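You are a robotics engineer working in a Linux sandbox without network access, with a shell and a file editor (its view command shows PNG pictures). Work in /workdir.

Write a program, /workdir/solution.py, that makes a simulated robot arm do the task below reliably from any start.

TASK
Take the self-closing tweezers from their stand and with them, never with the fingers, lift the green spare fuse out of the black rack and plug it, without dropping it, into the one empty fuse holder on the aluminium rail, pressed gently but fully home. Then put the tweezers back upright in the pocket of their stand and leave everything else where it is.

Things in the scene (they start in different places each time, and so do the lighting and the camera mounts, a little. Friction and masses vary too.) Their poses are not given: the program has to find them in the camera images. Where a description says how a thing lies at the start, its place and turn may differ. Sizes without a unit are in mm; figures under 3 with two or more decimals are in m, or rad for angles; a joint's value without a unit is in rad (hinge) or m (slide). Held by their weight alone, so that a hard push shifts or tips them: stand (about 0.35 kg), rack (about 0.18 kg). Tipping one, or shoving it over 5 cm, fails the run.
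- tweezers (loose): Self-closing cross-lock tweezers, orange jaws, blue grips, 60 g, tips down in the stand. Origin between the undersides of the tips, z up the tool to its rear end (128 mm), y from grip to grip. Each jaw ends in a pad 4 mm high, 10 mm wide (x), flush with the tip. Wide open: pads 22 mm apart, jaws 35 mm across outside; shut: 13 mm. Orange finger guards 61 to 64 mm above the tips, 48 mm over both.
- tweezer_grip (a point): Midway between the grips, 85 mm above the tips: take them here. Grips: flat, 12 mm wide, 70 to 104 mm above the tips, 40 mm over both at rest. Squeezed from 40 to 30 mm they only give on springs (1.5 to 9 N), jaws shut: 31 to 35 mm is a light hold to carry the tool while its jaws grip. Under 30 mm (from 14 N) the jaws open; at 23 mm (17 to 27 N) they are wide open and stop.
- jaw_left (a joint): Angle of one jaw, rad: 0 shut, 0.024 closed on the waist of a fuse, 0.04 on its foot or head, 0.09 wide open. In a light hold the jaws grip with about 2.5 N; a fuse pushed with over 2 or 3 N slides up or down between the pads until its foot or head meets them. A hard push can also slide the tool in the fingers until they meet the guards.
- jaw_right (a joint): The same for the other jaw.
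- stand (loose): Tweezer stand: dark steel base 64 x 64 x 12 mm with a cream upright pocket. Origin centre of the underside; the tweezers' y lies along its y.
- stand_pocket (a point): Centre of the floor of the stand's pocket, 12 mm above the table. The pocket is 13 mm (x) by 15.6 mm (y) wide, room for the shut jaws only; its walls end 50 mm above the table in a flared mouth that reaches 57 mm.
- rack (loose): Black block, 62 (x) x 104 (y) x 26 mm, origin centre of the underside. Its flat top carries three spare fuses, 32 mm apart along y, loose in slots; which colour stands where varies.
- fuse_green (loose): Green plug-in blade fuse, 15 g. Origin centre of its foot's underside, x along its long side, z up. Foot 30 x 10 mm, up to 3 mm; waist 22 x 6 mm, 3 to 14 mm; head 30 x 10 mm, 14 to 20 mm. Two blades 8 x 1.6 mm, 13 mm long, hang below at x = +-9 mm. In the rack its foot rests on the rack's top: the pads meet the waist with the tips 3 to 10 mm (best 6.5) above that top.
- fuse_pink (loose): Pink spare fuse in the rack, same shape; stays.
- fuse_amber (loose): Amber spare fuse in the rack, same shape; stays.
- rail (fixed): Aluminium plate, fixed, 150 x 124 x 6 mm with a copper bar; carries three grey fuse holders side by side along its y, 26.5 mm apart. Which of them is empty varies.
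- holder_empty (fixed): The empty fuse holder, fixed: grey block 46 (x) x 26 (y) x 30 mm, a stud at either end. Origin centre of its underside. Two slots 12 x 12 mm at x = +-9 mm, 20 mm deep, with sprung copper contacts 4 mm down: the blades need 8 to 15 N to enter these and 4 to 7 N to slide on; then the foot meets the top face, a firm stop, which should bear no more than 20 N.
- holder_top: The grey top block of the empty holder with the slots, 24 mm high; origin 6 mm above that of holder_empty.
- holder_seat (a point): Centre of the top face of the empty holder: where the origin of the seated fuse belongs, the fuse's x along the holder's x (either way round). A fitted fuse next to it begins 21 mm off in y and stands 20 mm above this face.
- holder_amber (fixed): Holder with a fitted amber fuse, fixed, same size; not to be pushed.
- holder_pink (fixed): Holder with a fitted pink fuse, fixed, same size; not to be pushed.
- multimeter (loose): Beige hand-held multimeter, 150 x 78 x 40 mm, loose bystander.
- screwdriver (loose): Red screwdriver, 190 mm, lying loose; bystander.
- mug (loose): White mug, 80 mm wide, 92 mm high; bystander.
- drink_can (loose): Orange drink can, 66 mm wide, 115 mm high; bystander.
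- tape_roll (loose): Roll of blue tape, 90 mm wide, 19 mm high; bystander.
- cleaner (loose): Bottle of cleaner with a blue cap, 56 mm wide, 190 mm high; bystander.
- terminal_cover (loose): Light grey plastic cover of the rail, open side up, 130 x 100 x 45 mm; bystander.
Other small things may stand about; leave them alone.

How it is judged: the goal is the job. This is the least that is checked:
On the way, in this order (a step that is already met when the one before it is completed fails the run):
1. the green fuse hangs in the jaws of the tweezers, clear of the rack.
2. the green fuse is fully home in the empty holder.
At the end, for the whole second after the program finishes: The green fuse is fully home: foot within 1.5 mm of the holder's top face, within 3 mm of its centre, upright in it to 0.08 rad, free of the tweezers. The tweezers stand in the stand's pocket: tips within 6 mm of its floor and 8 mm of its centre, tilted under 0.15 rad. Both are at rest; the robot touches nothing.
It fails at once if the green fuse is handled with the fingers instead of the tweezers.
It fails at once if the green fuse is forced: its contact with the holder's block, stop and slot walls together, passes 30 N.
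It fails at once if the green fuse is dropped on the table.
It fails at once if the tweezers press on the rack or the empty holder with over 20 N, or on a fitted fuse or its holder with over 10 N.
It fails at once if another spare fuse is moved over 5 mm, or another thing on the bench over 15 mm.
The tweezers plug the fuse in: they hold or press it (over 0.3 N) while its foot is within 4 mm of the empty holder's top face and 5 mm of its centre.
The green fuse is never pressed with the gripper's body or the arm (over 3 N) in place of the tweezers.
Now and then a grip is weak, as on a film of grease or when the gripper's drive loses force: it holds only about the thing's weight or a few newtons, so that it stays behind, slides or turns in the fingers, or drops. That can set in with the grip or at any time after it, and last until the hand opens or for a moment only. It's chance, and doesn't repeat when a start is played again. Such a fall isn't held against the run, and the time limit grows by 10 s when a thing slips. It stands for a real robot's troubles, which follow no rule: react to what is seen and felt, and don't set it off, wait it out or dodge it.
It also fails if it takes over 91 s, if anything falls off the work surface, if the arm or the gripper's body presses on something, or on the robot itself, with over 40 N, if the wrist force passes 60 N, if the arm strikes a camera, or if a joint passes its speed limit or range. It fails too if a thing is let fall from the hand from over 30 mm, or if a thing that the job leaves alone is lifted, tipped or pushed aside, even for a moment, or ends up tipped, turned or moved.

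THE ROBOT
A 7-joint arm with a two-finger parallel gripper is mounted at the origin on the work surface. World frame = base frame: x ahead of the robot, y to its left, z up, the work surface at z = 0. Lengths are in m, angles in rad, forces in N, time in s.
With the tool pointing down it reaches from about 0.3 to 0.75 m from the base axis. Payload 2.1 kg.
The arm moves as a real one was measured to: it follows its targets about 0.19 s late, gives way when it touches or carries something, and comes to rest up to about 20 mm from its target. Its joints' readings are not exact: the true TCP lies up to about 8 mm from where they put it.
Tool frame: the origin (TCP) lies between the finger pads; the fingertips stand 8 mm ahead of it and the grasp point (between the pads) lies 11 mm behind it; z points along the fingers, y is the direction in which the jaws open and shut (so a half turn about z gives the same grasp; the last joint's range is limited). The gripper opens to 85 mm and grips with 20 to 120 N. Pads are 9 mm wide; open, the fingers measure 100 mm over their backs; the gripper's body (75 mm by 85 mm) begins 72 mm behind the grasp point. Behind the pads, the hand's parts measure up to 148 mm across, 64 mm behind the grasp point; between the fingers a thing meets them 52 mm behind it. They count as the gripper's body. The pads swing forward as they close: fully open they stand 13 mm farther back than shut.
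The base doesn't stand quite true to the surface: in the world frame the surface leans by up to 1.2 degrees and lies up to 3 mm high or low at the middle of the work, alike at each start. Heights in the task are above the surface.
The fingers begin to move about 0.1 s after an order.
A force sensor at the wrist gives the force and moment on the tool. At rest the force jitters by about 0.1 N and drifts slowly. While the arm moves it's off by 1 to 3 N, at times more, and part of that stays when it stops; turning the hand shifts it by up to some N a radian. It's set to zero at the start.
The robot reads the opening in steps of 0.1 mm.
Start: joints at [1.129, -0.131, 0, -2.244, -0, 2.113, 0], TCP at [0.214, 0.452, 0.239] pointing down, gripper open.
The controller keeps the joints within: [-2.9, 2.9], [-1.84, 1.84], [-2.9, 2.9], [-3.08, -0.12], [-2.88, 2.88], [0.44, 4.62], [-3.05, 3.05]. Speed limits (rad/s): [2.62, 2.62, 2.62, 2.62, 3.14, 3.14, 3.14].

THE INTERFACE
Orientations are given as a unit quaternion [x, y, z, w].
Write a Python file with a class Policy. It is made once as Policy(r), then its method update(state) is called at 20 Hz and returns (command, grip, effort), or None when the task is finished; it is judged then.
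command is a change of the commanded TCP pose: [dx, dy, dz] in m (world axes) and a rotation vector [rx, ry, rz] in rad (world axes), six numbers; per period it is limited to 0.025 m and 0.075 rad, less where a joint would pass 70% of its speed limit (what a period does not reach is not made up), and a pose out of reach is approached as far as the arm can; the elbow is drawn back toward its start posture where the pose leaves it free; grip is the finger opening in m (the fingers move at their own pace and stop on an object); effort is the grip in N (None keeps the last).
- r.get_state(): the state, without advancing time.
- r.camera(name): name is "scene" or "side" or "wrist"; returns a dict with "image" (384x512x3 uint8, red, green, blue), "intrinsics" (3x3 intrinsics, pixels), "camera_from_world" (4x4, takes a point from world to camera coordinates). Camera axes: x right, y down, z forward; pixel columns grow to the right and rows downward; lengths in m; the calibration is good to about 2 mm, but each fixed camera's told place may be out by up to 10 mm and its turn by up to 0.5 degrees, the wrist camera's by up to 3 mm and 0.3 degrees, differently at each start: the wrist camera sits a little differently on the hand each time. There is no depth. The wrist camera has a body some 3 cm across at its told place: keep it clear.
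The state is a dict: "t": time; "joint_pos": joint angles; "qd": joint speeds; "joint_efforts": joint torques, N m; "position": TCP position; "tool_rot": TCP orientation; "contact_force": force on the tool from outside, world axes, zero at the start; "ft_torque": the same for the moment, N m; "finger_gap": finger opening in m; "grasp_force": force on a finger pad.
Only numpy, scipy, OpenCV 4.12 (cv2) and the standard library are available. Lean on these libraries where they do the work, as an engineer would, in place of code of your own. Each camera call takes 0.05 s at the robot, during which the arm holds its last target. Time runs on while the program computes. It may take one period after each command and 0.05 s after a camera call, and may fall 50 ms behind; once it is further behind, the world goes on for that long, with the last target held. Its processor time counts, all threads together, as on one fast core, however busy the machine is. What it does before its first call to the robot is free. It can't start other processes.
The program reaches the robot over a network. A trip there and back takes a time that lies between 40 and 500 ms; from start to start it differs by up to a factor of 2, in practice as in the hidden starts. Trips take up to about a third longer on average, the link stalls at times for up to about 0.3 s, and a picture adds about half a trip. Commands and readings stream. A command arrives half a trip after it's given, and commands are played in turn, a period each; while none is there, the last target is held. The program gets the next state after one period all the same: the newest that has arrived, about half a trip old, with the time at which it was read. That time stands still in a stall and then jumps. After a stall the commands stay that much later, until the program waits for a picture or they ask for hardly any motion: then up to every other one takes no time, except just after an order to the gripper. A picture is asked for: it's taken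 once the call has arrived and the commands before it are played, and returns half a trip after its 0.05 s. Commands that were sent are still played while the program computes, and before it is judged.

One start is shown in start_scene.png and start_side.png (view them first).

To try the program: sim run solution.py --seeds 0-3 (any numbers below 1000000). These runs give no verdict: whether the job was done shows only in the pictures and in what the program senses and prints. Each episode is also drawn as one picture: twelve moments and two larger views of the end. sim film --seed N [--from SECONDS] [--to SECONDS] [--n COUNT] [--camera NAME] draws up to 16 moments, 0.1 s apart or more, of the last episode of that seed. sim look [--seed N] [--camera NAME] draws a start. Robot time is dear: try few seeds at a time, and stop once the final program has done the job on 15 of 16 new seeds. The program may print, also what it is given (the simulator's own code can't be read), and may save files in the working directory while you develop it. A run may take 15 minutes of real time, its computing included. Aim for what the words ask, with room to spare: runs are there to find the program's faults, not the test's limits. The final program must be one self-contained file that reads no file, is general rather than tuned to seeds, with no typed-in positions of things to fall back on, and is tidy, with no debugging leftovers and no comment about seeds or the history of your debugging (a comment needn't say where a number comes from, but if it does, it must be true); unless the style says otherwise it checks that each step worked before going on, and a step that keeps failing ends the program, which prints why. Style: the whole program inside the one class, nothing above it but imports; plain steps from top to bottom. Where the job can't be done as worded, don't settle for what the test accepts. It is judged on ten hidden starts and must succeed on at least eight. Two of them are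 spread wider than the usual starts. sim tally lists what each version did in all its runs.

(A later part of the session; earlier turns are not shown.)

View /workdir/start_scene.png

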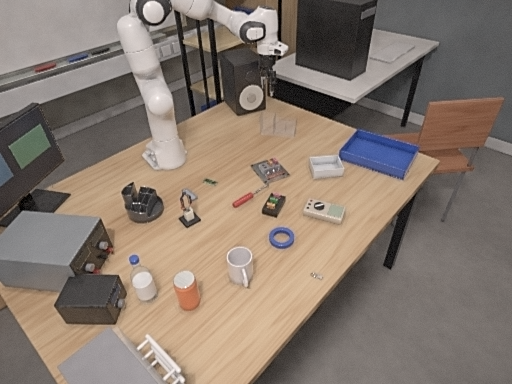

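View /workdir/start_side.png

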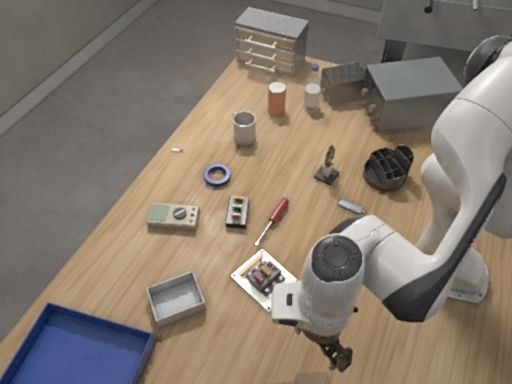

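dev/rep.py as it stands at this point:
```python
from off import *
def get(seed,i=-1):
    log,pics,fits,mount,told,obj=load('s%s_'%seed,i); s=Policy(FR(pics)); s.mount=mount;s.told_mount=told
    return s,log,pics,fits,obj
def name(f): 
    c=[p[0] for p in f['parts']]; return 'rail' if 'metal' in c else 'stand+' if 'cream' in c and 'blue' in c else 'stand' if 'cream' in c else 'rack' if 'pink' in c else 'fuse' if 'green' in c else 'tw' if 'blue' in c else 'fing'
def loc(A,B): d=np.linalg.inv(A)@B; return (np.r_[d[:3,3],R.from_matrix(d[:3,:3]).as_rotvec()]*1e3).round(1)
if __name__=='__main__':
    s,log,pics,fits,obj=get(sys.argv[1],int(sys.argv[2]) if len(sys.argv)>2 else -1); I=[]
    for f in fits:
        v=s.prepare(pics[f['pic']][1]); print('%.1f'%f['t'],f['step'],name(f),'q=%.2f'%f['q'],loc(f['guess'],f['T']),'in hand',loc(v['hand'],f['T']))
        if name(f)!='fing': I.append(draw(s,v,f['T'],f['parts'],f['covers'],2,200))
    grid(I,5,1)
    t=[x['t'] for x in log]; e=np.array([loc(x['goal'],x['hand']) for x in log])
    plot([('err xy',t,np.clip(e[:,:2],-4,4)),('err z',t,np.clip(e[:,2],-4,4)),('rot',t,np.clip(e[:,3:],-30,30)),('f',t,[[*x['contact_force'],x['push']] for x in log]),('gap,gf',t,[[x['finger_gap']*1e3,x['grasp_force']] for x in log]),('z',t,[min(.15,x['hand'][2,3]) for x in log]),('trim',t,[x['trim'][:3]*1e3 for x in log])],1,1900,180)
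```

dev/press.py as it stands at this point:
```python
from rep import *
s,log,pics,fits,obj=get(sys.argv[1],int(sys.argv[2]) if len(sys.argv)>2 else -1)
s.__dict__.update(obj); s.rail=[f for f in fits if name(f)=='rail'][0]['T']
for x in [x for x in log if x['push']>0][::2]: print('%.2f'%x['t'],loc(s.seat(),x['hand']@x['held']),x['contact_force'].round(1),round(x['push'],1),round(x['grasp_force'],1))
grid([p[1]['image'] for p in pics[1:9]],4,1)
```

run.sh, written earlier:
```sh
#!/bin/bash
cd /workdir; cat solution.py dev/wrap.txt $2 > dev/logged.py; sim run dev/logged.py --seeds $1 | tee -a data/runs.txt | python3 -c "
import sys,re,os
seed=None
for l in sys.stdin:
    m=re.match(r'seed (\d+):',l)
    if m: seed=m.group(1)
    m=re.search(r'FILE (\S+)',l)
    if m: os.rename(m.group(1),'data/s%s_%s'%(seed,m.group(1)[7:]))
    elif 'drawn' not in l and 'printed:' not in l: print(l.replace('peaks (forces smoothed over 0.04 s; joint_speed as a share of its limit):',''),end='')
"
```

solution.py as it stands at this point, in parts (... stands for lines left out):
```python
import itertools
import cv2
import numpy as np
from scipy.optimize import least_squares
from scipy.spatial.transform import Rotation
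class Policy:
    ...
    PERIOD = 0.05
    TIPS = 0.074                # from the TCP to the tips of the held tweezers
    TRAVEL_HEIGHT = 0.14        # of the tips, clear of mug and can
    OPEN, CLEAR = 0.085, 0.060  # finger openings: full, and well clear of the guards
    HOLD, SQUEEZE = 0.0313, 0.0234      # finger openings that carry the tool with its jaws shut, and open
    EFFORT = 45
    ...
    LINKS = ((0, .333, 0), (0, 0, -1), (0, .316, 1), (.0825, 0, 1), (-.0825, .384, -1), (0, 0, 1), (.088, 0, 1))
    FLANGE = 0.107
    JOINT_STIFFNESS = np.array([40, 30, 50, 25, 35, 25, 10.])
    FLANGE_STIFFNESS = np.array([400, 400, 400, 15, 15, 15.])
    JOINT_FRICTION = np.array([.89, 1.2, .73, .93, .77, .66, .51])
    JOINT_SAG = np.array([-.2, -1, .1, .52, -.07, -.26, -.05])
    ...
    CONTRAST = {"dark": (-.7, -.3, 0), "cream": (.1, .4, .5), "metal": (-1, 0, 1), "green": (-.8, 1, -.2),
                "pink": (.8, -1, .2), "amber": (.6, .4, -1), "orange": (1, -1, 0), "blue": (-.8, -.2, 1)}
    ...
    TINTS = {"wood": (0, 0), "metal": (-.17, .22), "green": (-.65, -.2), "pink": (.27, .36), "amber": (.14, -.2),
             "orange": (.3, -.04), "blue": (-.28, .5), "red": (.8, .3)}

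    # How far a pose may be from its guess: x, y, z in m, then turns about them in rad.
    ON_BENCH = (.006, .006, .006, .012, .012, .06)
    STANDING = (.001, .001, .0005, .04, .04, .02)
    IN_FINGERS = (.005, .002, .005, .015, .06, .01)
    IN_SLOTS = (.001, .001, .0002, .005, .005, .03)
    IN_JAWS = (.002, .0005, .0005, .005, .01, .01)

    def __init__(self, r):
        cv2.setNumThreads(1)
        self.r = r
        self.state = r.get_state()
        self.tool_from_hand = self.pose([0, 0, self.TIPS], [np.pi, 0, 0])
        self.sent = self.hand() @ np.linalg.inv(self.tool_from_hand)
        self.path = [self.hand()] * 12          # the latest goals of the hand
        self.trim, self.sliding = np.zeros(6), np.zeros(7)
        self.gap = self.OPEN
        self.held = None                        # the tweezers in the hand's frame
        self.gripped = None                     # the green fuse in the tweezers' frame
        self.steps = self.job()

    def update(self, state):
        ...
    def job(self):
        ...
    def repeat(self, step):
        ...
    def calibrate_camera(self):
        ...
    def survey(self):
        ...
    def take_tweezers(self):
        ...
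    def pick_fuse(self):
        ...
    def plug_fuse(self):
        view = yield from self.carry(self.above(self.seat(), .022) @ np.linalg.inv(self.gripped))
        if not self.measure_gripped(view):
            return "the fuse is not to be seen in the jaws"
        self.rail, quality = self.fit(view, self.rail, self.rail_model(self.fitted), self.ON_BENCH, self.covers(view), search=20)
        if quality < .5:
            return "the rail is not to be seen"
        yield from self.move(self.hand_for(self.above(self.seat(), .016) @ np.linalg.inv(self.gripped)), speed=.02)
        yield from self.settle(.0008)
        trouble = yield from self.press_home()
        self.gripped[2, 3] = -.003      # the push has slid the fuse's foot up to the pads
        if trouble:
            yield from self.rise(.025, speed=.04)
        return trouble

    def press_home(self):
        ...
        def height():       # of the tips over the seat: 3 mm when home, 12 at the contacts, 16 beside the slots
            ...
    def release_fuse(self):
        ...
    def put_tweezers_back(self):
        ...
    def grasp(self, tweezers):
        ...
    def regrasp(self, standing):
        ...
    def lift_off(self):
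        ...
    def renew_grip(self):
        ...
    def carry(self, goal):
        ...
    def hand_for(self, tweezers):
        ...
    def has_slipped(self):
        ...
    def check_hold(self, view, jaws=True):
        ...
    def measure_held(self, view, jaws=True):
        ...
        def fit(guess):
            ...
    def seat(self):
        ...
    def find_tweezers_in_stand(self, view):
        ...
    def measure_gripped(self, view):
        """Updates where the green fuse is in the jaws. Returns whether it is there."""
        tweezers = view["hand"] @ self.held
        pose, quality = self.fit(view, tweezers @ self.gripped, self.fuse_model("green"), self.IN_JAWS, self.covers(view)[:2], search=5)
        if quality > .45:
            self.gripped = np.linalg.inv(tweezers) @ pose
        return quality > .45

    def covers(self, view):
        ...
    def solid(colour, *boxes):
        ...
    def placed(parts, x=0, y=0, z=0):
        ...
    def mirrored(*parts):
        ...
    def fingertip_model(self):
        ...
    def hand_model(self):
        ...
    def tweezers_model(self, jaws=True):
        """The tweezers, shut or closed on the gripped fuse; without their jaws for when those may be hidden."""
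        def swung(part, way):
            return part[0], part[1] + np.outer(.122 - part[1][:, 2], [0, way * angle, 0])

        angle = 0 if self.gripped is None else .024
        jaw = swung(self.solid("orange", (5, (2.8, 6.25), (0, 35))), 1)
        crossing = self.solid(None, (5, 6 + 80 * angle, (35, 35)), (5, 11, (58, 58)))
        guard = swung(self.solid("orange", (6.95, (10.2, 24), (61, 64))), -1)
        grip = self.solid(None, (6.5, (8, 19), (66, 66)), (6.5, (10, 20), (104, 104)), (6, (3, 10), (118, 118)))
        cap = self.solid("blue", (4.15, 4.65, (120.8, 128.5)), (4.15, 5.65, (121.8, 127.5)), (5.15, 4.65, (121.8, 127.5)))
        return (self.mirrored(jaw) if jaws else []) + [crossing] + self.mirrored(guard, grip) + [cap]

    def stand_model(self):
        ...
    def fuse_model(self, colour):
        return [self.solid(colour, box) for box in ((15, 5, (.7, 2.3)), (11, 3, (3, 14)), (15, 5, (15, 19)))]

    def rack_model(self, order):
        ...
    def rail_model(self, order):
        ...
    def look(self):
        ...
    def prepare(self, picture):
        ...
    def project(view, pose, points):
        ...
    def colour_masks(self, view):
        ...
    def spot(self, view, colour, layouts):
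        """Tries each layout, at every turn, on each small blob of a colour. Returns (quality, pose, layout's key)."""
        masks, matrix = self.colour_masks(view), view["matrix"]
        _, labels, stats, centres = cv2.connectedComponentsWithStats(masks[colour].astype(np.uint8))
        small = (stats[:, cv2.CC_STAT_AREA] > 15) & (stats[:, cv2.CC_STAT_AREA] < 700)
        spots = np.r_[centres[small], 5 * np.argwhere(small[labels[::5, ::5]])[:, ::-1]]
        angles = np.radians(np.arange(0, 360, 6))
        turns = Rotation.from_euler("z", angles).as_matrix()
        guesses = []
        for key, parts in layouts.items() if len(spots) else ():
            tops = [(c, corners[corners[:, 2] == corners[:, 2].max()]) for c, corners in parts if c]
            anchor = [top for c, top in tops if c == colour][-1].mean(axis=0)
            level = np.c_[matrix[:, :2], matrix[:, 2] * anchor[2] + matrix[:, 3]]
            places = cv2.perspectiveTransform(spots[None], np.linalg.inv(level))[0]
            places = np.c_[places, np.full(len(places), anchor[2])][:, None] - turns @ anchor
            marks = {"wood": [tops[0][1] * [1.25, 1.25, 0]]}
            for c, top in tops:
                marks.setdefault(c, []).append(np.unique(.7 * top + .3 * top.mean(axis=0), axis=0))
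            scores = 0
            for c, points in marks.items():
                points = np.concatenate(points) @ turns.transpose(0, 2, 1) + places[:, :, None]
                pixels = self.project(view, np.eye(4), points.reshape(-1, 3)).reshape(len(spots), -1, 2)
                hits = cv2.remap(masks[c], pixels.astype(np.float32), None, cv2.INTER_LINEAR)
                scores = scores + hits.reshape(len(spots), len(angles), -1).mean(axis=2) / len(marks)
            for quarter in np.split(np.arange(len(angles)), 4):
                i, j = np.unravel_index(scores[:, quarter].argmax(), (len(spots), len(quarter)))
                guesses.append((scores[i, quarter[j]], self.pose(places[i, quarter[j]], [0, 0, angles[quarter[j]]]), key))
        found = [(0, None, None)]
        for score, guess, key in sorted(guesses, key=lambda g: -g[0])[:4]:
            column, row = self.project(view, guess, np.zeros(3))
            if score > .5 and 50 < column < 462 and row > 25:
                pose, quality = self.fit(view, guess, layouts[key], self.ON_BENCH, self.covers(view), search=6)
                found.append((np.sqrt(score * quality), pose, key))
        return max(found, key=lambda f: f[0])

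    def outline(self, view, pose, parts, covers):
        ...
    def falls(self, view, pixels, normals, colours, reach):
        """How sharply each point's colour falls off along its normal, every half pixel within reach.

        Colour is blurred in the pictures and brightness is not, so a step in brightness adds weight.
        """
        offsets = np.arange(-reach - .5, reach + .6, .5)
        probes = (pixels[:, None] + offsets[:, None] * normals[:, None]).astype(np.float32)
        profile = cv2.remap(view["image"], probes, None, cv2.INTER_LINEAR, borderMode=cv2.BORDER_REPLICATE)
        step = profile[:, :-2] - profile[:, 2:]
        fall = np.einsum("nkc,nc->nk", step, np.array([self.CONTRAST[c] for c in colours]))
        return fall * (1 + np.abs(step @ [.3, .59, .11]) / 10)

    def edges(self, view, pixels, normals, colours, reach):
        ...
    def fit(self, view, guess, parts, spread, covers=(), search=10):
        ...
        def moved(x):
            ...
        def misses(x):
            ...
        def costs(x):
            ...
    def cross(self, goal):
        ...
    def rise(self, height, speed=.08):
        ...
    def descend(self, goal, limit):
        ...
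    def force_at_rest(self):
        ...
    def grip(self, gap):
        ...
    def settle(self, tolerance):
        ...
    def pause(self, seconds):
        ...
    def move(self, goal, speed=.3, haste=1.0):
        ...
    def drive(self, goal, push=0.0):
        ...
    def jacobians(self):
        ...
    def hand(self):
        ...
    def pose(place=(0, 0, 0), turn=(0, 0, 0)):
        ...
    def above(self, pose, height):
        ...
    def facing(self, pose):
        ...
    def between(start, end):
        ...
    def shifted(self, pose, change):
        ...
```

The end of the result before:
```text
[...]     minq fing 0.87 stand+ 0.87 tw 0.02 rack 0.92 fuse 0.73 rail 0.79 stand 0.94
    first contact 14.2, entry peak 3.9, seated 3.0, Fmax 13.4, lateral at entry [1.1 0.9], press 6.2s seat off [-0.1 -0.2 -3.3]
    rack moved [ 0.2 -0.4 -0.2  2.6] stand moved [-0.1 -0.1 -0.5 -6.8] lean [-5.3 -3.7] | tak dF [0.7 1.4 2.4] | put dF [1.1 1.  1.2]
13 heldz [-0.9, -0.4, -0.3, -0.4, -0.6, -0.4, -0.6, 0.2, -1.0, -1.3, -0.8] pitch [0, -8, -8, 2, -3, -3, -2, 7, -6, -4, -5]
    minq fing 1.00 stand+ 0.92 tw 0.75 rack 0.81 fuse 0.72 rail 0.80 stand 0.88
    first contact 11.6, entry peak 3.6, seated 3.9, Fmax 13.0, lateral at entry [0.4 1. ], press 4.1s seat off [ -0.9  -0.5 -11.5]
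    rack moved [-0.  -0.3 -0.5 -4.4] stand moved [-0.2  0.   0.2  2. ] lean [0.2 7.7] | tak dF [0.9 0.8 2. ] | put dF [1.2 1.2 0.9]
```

```bash
cd /workdir; cat > dev/rep2.py <<'E'
from rep import *
s,log,pics,fits,obj=get(sys.argv[1]); I=[]; best={}
for f in fits:
    k=(f['pic'],name(f))
    if k not in best or f['q']>best[k]['q']: best[k]=f
for f in best.values():
    if f['t']<float(sys.argv[2]) or len(I)>=12: continue
    v=s.prepare(pics[f['pic']][1]); print('%.1f'%f['t'],f['step'],name(f),'q=%.2f'%f['q'],loc(f['guess'],f['T']),'in hand',loc(v['hand'],f['T']))
    I.append(draw(s,v,f['T'],f['parts'],f['covers'],3,170))
grid(I,4,1)
E
python3 dev/rep2.py 7 22; python3 dev/press.py 7 | head -24; python3 dev/rep2.py 7 22 >/dev/null
```

View /workdir/pics/m.png

```text
25.3 pick_fuse tw q=0.80 [ 0.   0.2  0.4  1.8 -1.1  1.7] in hand [-0.3  0.  -0.4  4.5  3.   5.7]
26.6 pick_fuse tw q=0.85 [ 0.6 -0.6  0.3 -5.  -6.3 -3.9] in hand [ 0.3 -0.6 -0.1 -0.5 -3.3  1.7]
26.6 pick_fuse fuse q=1.00 [-1.1  0.3 -0.  -1.4 -0.3 -2.3] in hand [-1.1 -0.2 -6.6 -1.8 -3.6 -0.6]
29.9 plug_fuse tw q=0.71 [-0.   0.2 -0.4  1.9  2.4  0.6] in hand [ 0.2 -0.4 -0.6  1.5 -1.   2.4]
32.0 plug_fuse tw q=0.82 [ 0.4 -0.2  0.1 -1.1 -3.9 -3. ] in hand [ 0.7 -0.6 -0.5  0.4 -4.9 -0.7]
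32.0 plug_fuse fuse q=0.78 [ 3.2  0.2  0.  -0.5  0.2 -0.9] in hand [ 2.5 -0.1 -6.9 -1.5 -4.9 -3.9]
32.0 plug_fuse rail q=0.85 [ -4.6   0.8  -0.   -4.8 -12.7   3.1] in hand [ -5.    1.7 -62.5  -1.1 -15.6   1.8]
37.9 plug_fuse tw q=0.86 [-0.3  0.   0.1  0.3  2.4  0.8] in hand [ 0.3 -0.5 -0.4  0.7 -2.5  0.1]
39.1 plug_fuse tw q=0.77 [ 0.2 -0.1  0.2 -0.6 -2.7  0.7] in hand [ 0.6 -0.6 -0.3  0.  -5.2  0.9]
39.1 plug_fuse fuse q=0.52 [ 1.9  0.   0.  -0.1  0.2  0.5] in hand [ 4.3 -0.1 -3.2 -1.9 -5.  -1.9]
39.1 plug_fuse rail q=0.83 [ 0.1 -0.1  0.8 -6.   4.6 -0.6] in hand [  3.4   0.2 -59.4  -6.2   0.7  -2.7]
44.4 plug_fuse tw q=0.83 [ 0.3 -0.1  0.1 -0.7 -3.1  2.8] in hand [ 0.9 -0.6 -0.1 -0.7 -8.3  3.7]
33.78 [-2.  -0.7 22.7 -1.7  0.6  4.8] [-0.2 -2.1 -0.7] 0.3 6.7
33.88 [-2.1 -0.6 22.7 -1.   0.8  4.2] [-0.3 -2.2 -0.6] 0.6 6.7
33.98 [-2.1 -0.6 22.7 -0.   1.2  2.7] [-0.2 -1.9 -0.9] 0.4 6.7
34.08 [-2.1 -0.8 22.6  0.7  1.4  1.1] [-0.2 -1.9 -0.5] 0.6 6.7
34.17 [-2.3 -1.2 21.6  1.2  1.4 -0.1] [-0.1 -2.4 -0.3] 1.0 6.7
34.28 [-2.9 -1.4 20.   0.6  2.   0.9] [-0.3 -2.  -0. ] 1.1 6.7
34.38 [-2.7 -1.1 19.9  0.6  0.9  1.6] [-0.1 -2.1 -0.2] 1.1 6.7
34.48 [-2.7 -1.1 19.9  0.3  0.9  1.9] [-0.3 -1.9  0.1] 1.3 6.7
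34.58 [-2.5 -1.  19.7  0.6  0.4  1.9] [-0.3 -1.8  0.6] 1.8 6.7
34.66 [-2.3 -1.  19.2  0.7  0.3  1.8] [-0.3 -2.1  0.5] 1.8 6.7
34.78 [-2.3 -1.  18.4  0.7  0.6  1.9] [-0.5 -1.9  0.7] 1.9 6.7
34.88 [-2.5 -1.  17.7  0.5  1.2  1.9] [-0.3 -1.8  0.5] 1.8 6.7
34.97 [-2.6 -1.  17.1  0.4  1.7  2. ] [-0.3 -2.1  0.7] 1.9 6.7
35.07 [-2.6 -1.  16.3  0.3  1.9  2.1] [ 0.  -2.2  0.5] 1.8 6.7
35.17 [-2.3 -1.  15.8  0.4  1.1  2.2] [-0.3 -2.6  1.6] 2.5 6.7
35.27 [-2.1 -1.  15.8  0.5  0.7  2.2] [-0.4 -2.4  1.3] 2.6 6.7
35.38 [-1.9 -1.  15.8  0.6  0.2  2.2] [-0.2 -2.4  2.1] 3.1 6.7
35.48 [-1.7 -0.9 15.7  0.7 -0.3  2.3] [-0.1 -2.4  2.8] 3.8 6.8
35.58 [-1.5 -0.9 15.7  0.8 -0.6  2.3] [-0.3 -2.3  2.9] 4.1 6.8
35.68 [-1.6 -0.9 15.6  0.7 -0.6  2.4] [-0.4 -2.3  3.4] 4.5 6.8
35.78 [-1.6 -0.9 15.5  0.7 -0.6  2.5] [-0.5 -2.3  4.1] 5.1 6.8
35.88 [-1.5 -0.8 15.4  0.8 -1.   2.5] [-0.3 -2.5  4.9] 5.8 6.8
35.98 [-1.5 -0.8 15.4  0.9 -1.1  2.6] [-0.4 -2.4  4.9] 6.1 6.8
36.08 [-1.5 -0.8 15.3  0.9 -1.1  2.6] [-0.4 -2.3  5.7] 6.6 6.8
```

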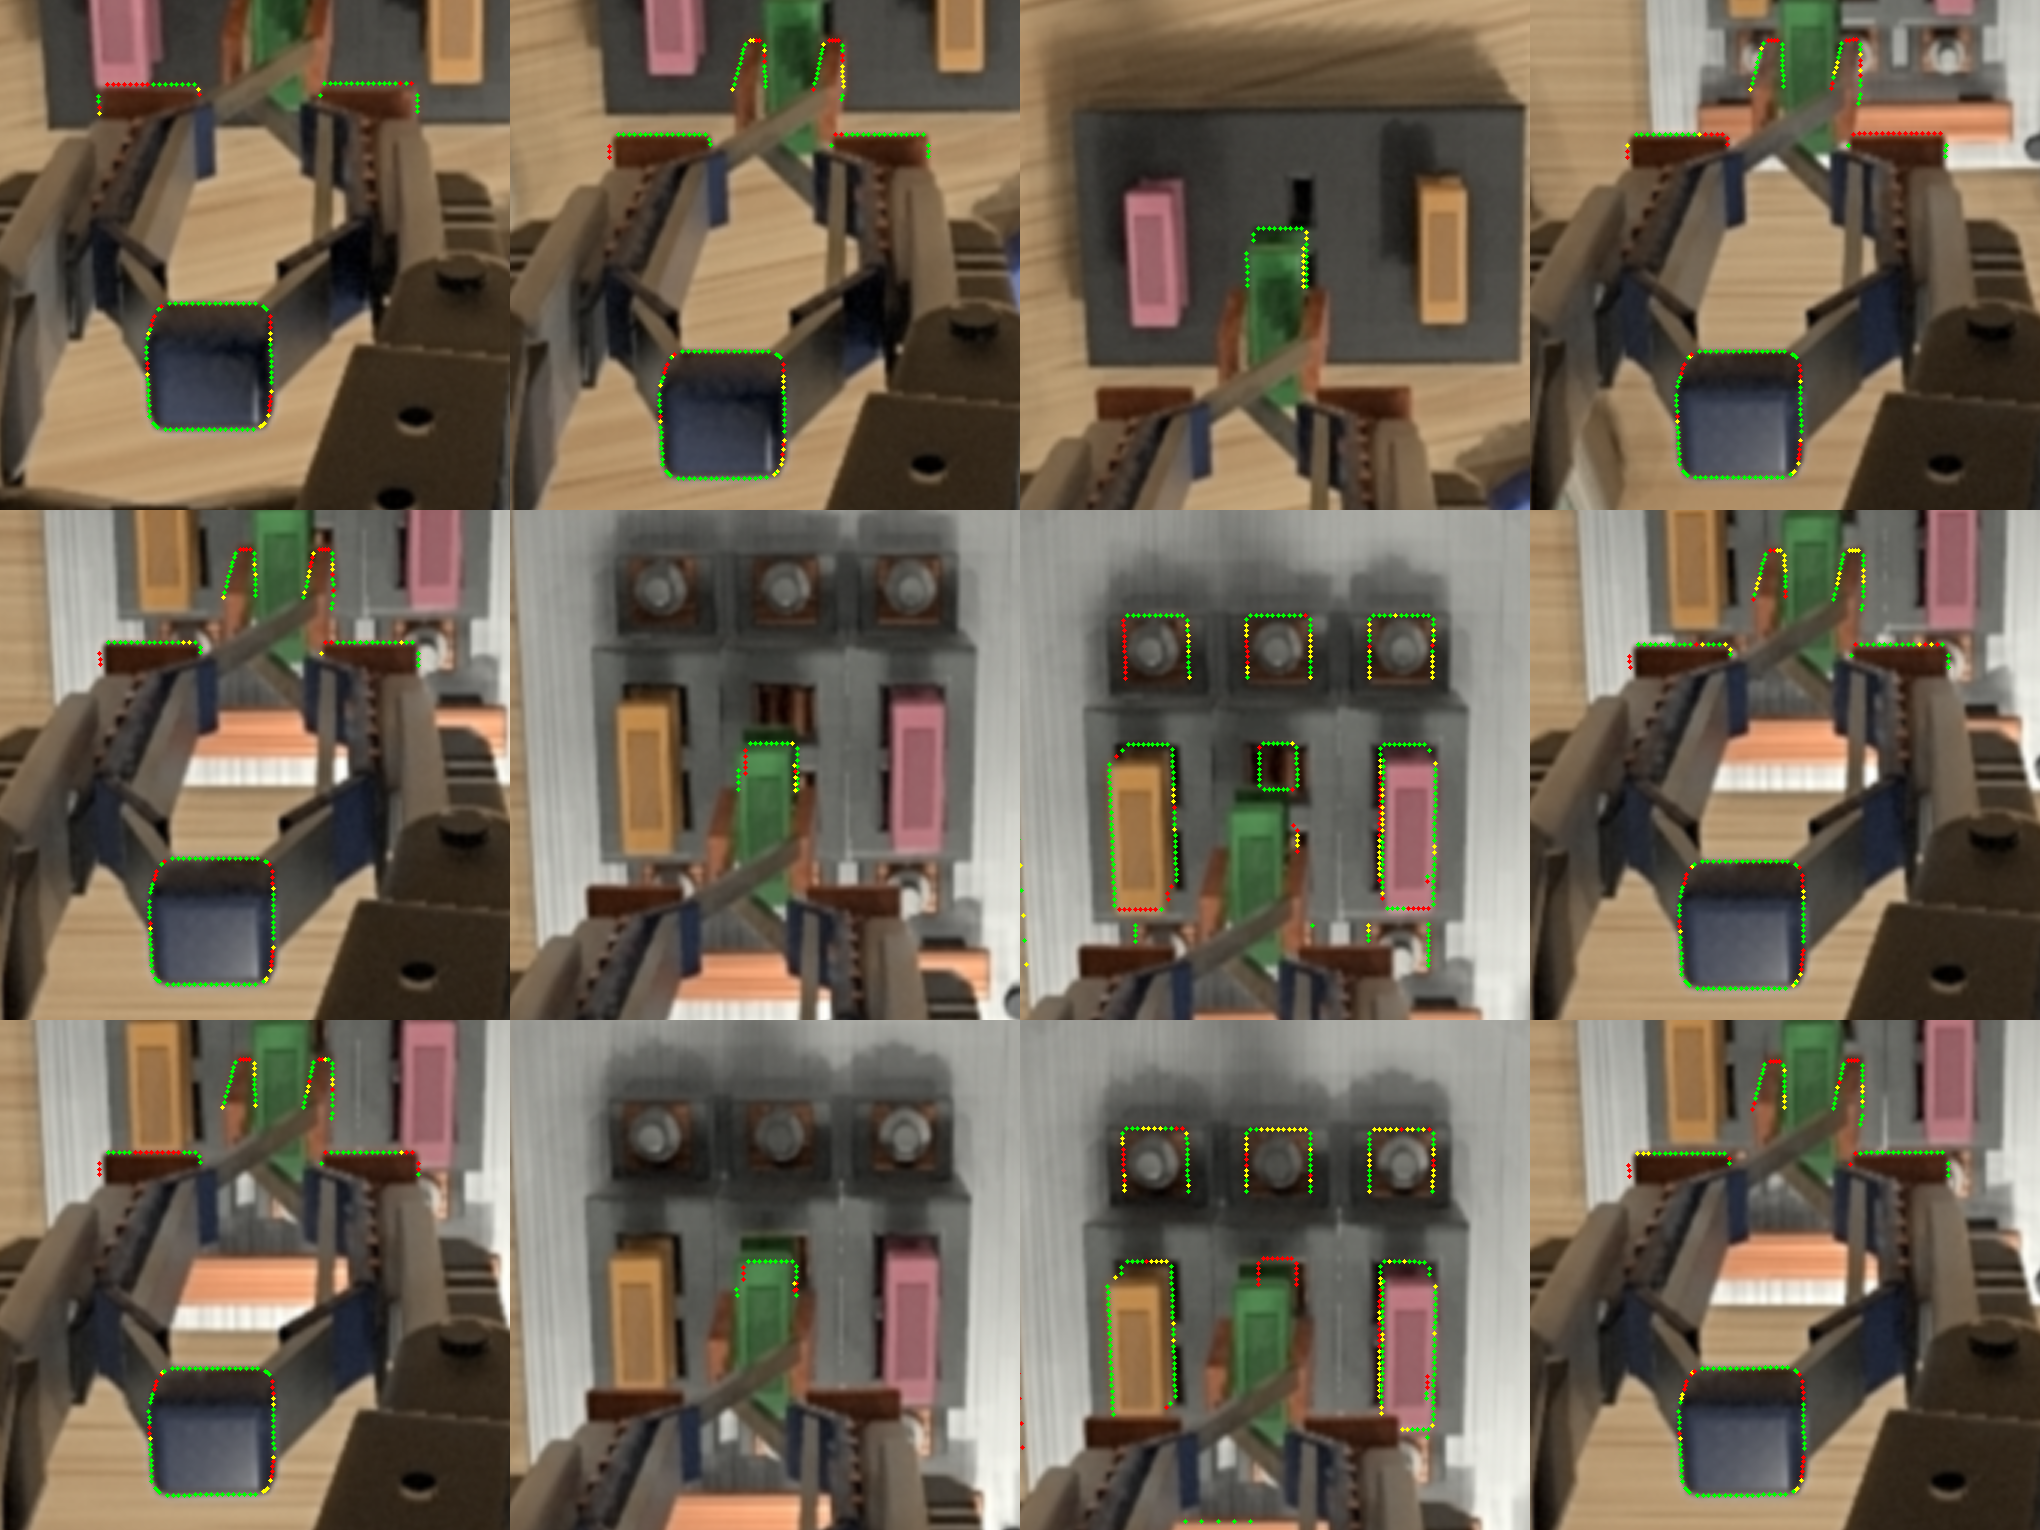

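```bash
cd /workdir; python3 - <<'E'
s=open('solution.py').read()
def rep(a,b):
    global s
    assert a in s,a
    s=s.replace(a,b)
rep('''        return [self.solid(colour, box) for box in ((15, 5, (.7, 2.3)), (11, 3, (3, 14)), (15, 5, (15, 19)))]
''','''        """The top face is a part of its own: its edge shows even when the foot below lies in shadow."""
        body = [self.solid(colour, box) for box in ((15, 5, (.7, 2.3)), (11, 3, (3, 14)), (15, 5, (15, 19)))]
        return body + [self.solid(colour + " top", (14.8, 4.9, (19.5, 19.5)))]
''')
rep("self.CONTRAST[c] for c in colours","self.CONTRAST[c.split()[0]] for c in colours")
rep("tops = [(c, corners[","tops = [(c.split()[0], corners[")
open('solution.py','w').write(s)
E
cat > dev/t3.py <<'E'
from rep import *
I=[]
for seed in sys.argv[1:]:
    s,log,pics,fits,obj=get(seed); s.__dict__.update(obj); out=''
    F=[f for f in fits if name(f)=='fuse']
    v=s.prepare(pics[F[1]['pic']][1]); tw=F[1]['covers'][1][0]; g0=np.linalg.inv(tw)@F[1]['guess']
    for k,f in enumerate(F[:3]+F[-1:]):
        v=s.prepare(pics[f['pic']][1]); guess=f['covers'][1][0]@g0 if k in(1,2) else f['guess']
        T,q=s.fit(v,guess,s.fuse_model('green'),(.001, .0005, .0005, .005, .02, .01) if k in(1,2) else f['spread'],f['covers'],3)
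        out+=' | %.2f %s old %.1f'%(q,loc(guess,T)[[0,1,2,4]],loc(guess,f['T'])[0])
        if k in(0,2): I.append(draw(s,v,T,s.fuse_model('green'),f['covers'],5,56))
    for n,m in (('rack',s.rack_model(s.spares)),('rail',s.rail_model(s.fitted))):
        f=[f for f in fits if name(f)==n][0]; T,q=s.fit(s.prepare(pics[f['pic']][1]),f['guess'],m,f['spread'],f['covers'],20); out+=' %s %.2f %s'%(n,q,loc(f['T'],T)[:3])
    print(seed,out)
grid(I,6,1)
E
python3 dev/t3.py 2 3 4 5 6 7 8 9 10 11 12 13
```

View /workdir/pics/m.png

```text
2  | 0.80 [-0.5  0.6 -0.  -0.7] old 0.1 | 0.94 [ -0.2   0.3  -0.  -11.7] old -0.2 | 0.91 [-0.2  0.2 -0.  -9. ] old -0.1 | 1.00 [-1.1  0.2 -0.   0.4] old -1.2 rack 0.91 [-0.1  0.1 -0.4] rail 0.84 [ 0. -0.  0.]
3  | 0.89 [ 0.   0.3  0.  -0.3] old 0.0 | 1.00 [ 0.1  0.5 -0.  -7.1] old 0.2 | 0.79 [ -0.   -0.2   0.  -13.8] old 0.2 | 0.84 [-0.2  0.4  0.   0.1] old 0.0 rack 0.81 [-0.2  0.3 -0.9] rail 0.89 [-0.  -0.1  0.1]
4  | 0.85 [-0.3  0.3  0.  -0.6] old -0.2 | 0.97 [-0.2  0.2 -0.  -8.8] old 0.2 | 0.74 [-0.5 -0.1 -0.  -5.8] old 0.7 | 1.00 [-1.4  0.  -0.  -0.9] old -0.1 rack 0.87 [-0.   0.1 -0.3] rail 0.87 [-0.  -0.3 -1.3]
5  | 0.93 [-0.6  0.2 -0.  -0.9] old -0.1 | 1.00 [ -0.1   0.3  -0.  -17.7] old -0.1 | 0.86 [-0.1  0.4 -0.  10.5] old -0.3 | 0.98 [-1.2 -0.3 -0.  -1. ] old -1.0 rack 0.85 [ 0.   0.  -0.2] rail 0.87 [-0.  -0.   0.1]
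6  | 0.81 [-0.   0.2  0.  -0.7] old 0.0 | 0.76 [-0.1 -0.  -0.  -7.8] old 0.5 | 0.97 [ -0.3  -0.   -0.  -16.3] old 0.1 | 0.83 [-0.2  0.4 -0.  -0.2] old 1.0 rack 0.89 [-0.1  0.1 -0.2] rail 0.84 [-0.   0.   0.1]
7  | 0.93 [-0.1  0.1  0.  -0.2] old -0.0 | 0.70 [-1.1  0.4 -0.1 -6.4] old -1.1 | 0.92 [-0.6  0.1 -0.1 -7.2] old 2.0 | 0.41 [-0.2 -0.2  0.  -0. ] old -0.2 rack 0.88 [-0.1 -0.1 -0.3] rail 0.87 [-0.3 -0.1  0.1]
8  | 0.76 [ 0.1  0.3  0.  -0.2] old 0.1 | 0.97 [ -0.4   0.1  -0.  -19.9] old -0.3 | 0.71 [0.1 0.1 0.  0.5] old 0.1 | 0.98 [-0.9 -0.3 -0.  -1. ] old -0.8 rack 0.82 [-0.   0.   0.4] rail 0.87 [-0.  -0.   0.1]
9  | 0.72 [-1.   0.1 -0.  -0.7] old 0.0 | 1.00 [ -0.7   0.3  -0.1 -17.8] old -0.5 | 0.92 [-0.3  0.2 -0.   1.1] old -0.3 | 0.90 [-0.5 -0.2  0.   0. ] old 0.8 rack 0.80 [ 0.1  0.1 -0.2] rail 0.81 [-0.  -0.   0.1]
10  | 0.71 [-0.8  0.2 -0.  -0.7] old 0.0 | 0.73 [-0.2  0.2 -0.  -5.7] old -0.2 | 0.78 [ -0.6   0.2  -0.1 -10.7] old 0.7 | 0.80 [-1.3 -0.2 -0.  -0.2] old -1.2 rack 0.85 [ 0.1  0.1 -0.4] rail 0.89 [-0.  -0.1  0.2]
11  | 0.75 [-0.1  0.5 -0.  -0.1] old -0.1 | 0.97 [ -0.2  -0.   -0.  -18.2] old -0.1 | 0.97 [ -0.3   0.1  -0.  -19.5] old -0.3 | 0.96 [-0.8 -0.1 -0.  -0.6] old 0.5 rack 0.84 [ 0.  -0.1  0.2] rail 0.86 [ 0.  -0.  -0.2]
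12  | 0.89 [-0.2  0.2  0.  -1.2] old 0.0 | 0.97 [-0.6  0.1 -0.1  1.3] old -0.7 | 0.86 [-0.6  0.2 -0.  -9.7] old -0.6 | 0.96 [-0.3 -0.1  0.  -1.1] old -0.1 rack 0.94 [ 0.  -0.   0.1] rail 0.86 [ 0.  -0.  -0.1]
13  | 0.83 [ 0.   0.1  0.  -0.6] old 0.2 | 0.85 [ 0.1  0.1  0.  -1. ] old 0.5 | 0.89 [-0.1 -0.   0.  -1.9] old 0.1 | 0.93 [-1.  -0.2 -0.  -0.7] old -0.9 rack 0.88 [ 0.1  0.1 -0.1] rail 0.84 [-0.1 -0.   0.3]
```

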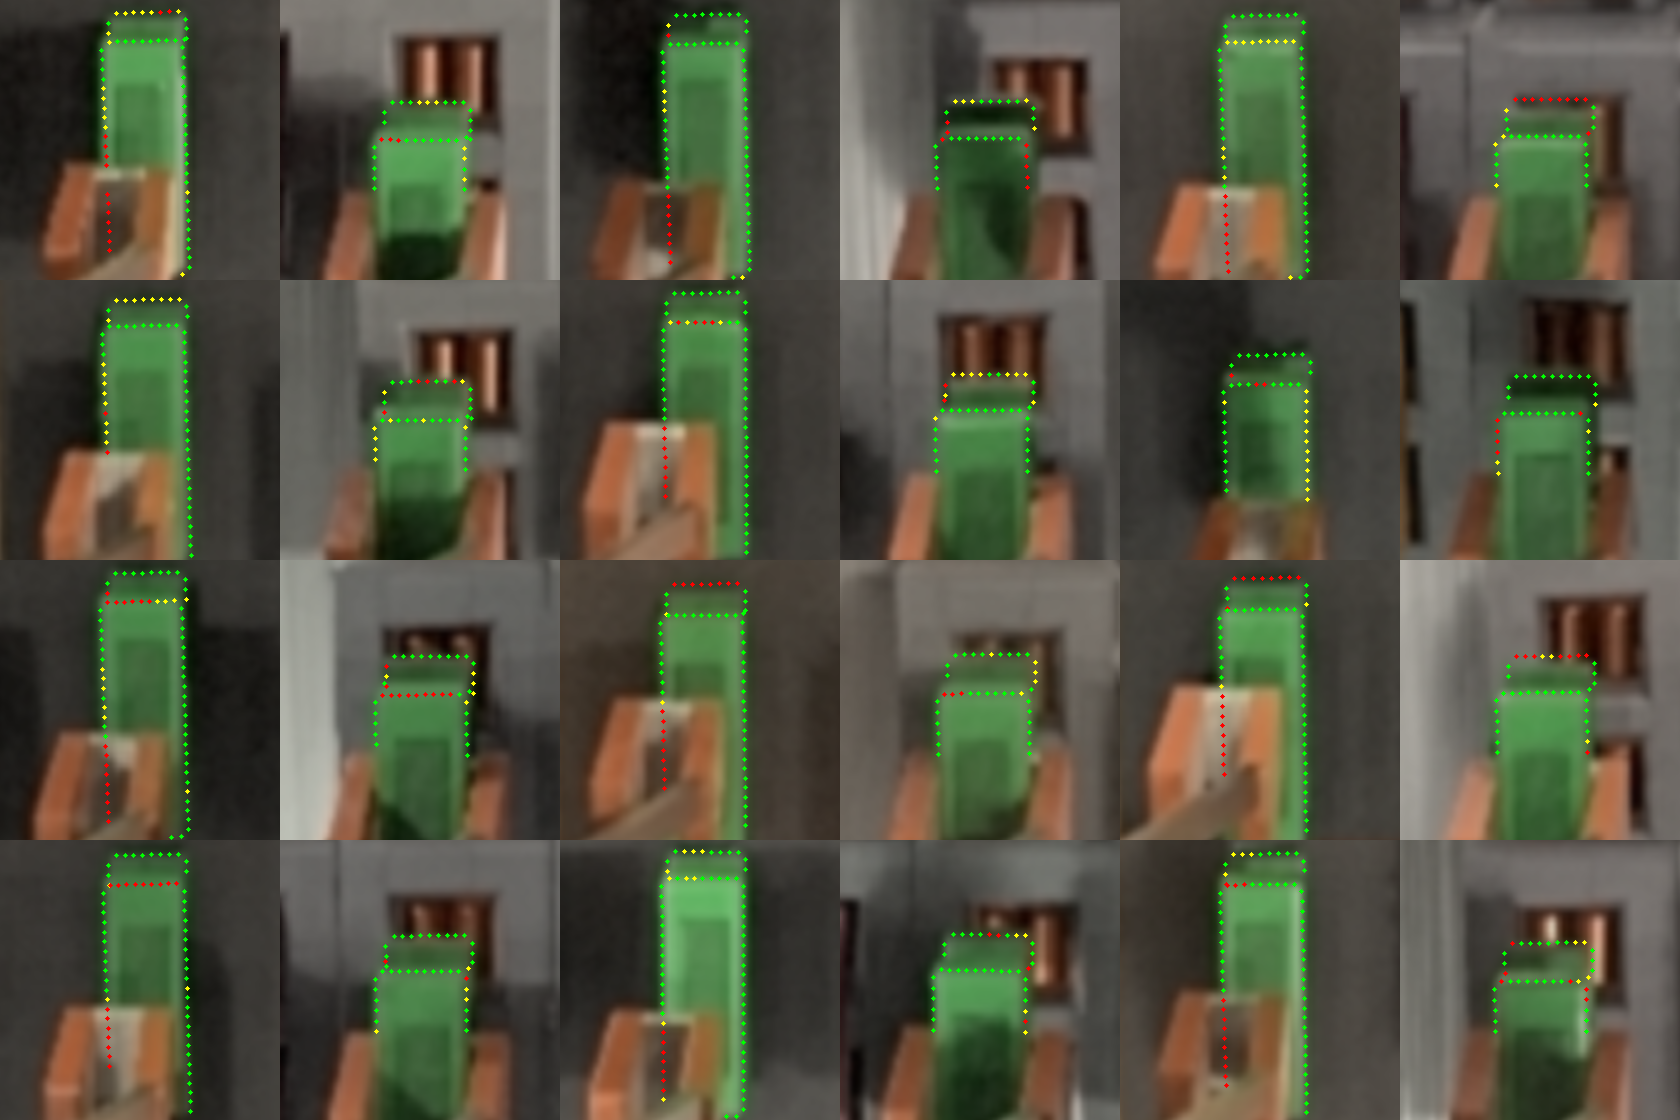

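```bash
cd /workdir; python3 - <<'E'
s=open('solution.py').read()
def rep(a,b):
    global s
    assert a in s,a
    s=s.replace(a,b)
rep("(14.8, 4.9, (19.5, 19.5))","(15, 4.9, (19, 19))"); rep("(15, 5, (15, 19))","(15, 5, (15, 18.5))")
rep("IN_JAWS = (.002, .0005, .0005, .005, .01, .01)","IN_JAWS = (.0007, .0005, .0005, .005, .01, .01)")
rep("self.covers(view)[:2], search=5)","self.covers(view)[:2], search=3)")
rep('''        return (self.mirrored(jaw) if jaws else []) + [crossing] + self.mirrored(guard, grip) + [cap]''','''        pads = [self.solid(None, (5, 3, (0, 4)))] if self.gripped is None else []
        return (pads + self.mirrored(jaw) if jaws else []) + [crossing] + self.mirrored(guard, grip) + [cap]''')
rep("self.above(self.seat(), .022)","self.above(self.seat(), .024)")
rep('''        yield from self.move(self.hand_for(self.above(self.seat(), .016) @ np.linalg.inv(self.gripped)), speed=.02)
''','''        aim = self.seat() @ self.pose([next(self.aims), 0, .019])
        yield from self.move(self.hand_for(aim @ np.linalg.inv(self.gripped)), speed=.02)
''')
rep('''        self.steps = self.job()''','''        self.aims = itertools.cycle((0, .0018, -.0018))     # along the holder, for each try at its slots
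        self.steps = self.job()''')
open('solution.py','w').write(s)
E
cat > dev/inj.txt <<'E'
    weak=None; used=False; n=0
    def drive(s,goal,push=0.):
        s.push=push; c,g,e=Base.drive(s,goal,push)
        if not s.used and s.trigger(): s.used=True; s.weak=True; print('inject',s.state['t'])
        if s.weak:
            s.n+=1
            if g>.05 or s.n>s.TICKS: s.weak=False
            g=max(g,s.GAP)
        return c,g,e
E
mk(){ (cat dev/inj.txt; echo "    GAP=$2; TICKS=$3"; echo "    def trigger(s): return $4") > dev/inj_$1.txt; }
mk a .0405 9999 "s.step=='take_tweezers' and s.gap<.045"
mk b .036 9999 "s.step=='pick_fuse'"
mk c .035 9999 "s.step=='plug_fuse'"
mk d .0392 1 "s.step=='plug_fuse' and s.hand()[2,3]>.125"
dev/run.sh 7 dev/inj_a.txt; dev/run.sh 14 dev/inj_b.txt; dev/run.sh 15 dev/inj_c.txt; dev/run.sh 16 dev/inj_d.txt;  python3 dev/sum.py 7 14 15 16 | cut -c1-260
```

```text
seed 7: ran (62.21 s, 0.95 s of it while the program computed)
   {'wrist_N': 12.29, 'joint_speed': 0.24}
    inject 12.425
    The grip is weak at 14.5 s: taking the tweezers anew.
    Done at 60.3 s.
1 run
seed 14: ran (73.21 s, 0.57 s of it while the program computed)
   {'wrist_N': 12.55, 'joint_speed': 0.3}
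    inject 14.2167
    pick_fuse at 35.9 s: the tweezers have slipped in the fingers
    Done at 71.6 s.
1 run
seed 15: ran (59.38 s, 0.31 s of it while the program computed)
   {'wrist_N': 12.28, 'joint_speed': 0.27}
    inject 24.6833
    release_fuse at 44.2 s: the jaws do not open
    Done at 57.8 s.
1 run
seed 16: ran (52.18 s, 0.72 s of it while the program computed)
   {'wrist_N': 12.65, 'joint_speed': 0.24}
    inject 26.3083
    Done at 50.6 s.
1 run
7 heldz [-9.8, 3.3, -9.4, -0.1, -4.0, 3.7, -11.6, -9.8, -11.2, -5.9, -8.3, -12.0, -9.3, -11.9, -5.6, -9.1, -12.3, -7.3, -12.3, -12.8, -7.9, -23.1, -29.4, -11.7, -25.7, -27.0, -0.5, -0.6, -0.2, -0.0, 0.3, -0.3, 0.4, -0.1, -0.2, 2.1, 1.3, 5.1, 4.7, 0.1, -0.9, 1.
    minq fing 1.00 stand+ 0.90 tw 0.10 rack 0.90 fuse 0.75 rail 0.83 stand 0.88
    first contact 13.6, entry peak 3.6, seated 2.3, Fmax 12.9, lateral at entry [1.  1.4], press 7.1s seat off [ -0.4   0.1 -14.8]
    rack moved [ 0.2 -0.4 -0.1 -2.6] stand moved [ 0.3  0.   0.1 -2. ] lean [1.9 0.8] | tak dF [1.1 0.7 1.5] | put dF [0.9 1.  1.6]
Traceback (most recent call last):
  File "/workdir/dev/sum.py", line 33, in <module>
    for k in sys.argv[1:]: summary(k)
                           ~~~~~~~^^^
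  File "/workdir/dev/sum.py", line 24, in summary
    n=[f for f in fits if name(f)=='fuse' and f['step']=='pick_fuse'][-1]; v=s.prepare(pics[n['pic']][1])
      ~~~~~~~~~~~~~~~~~~~~~~~~~~~~~~~~~~~~~~~~~~~~~~~~~~~~~~~~~~~~~~~^^^^
IndexError: list index out of range
```

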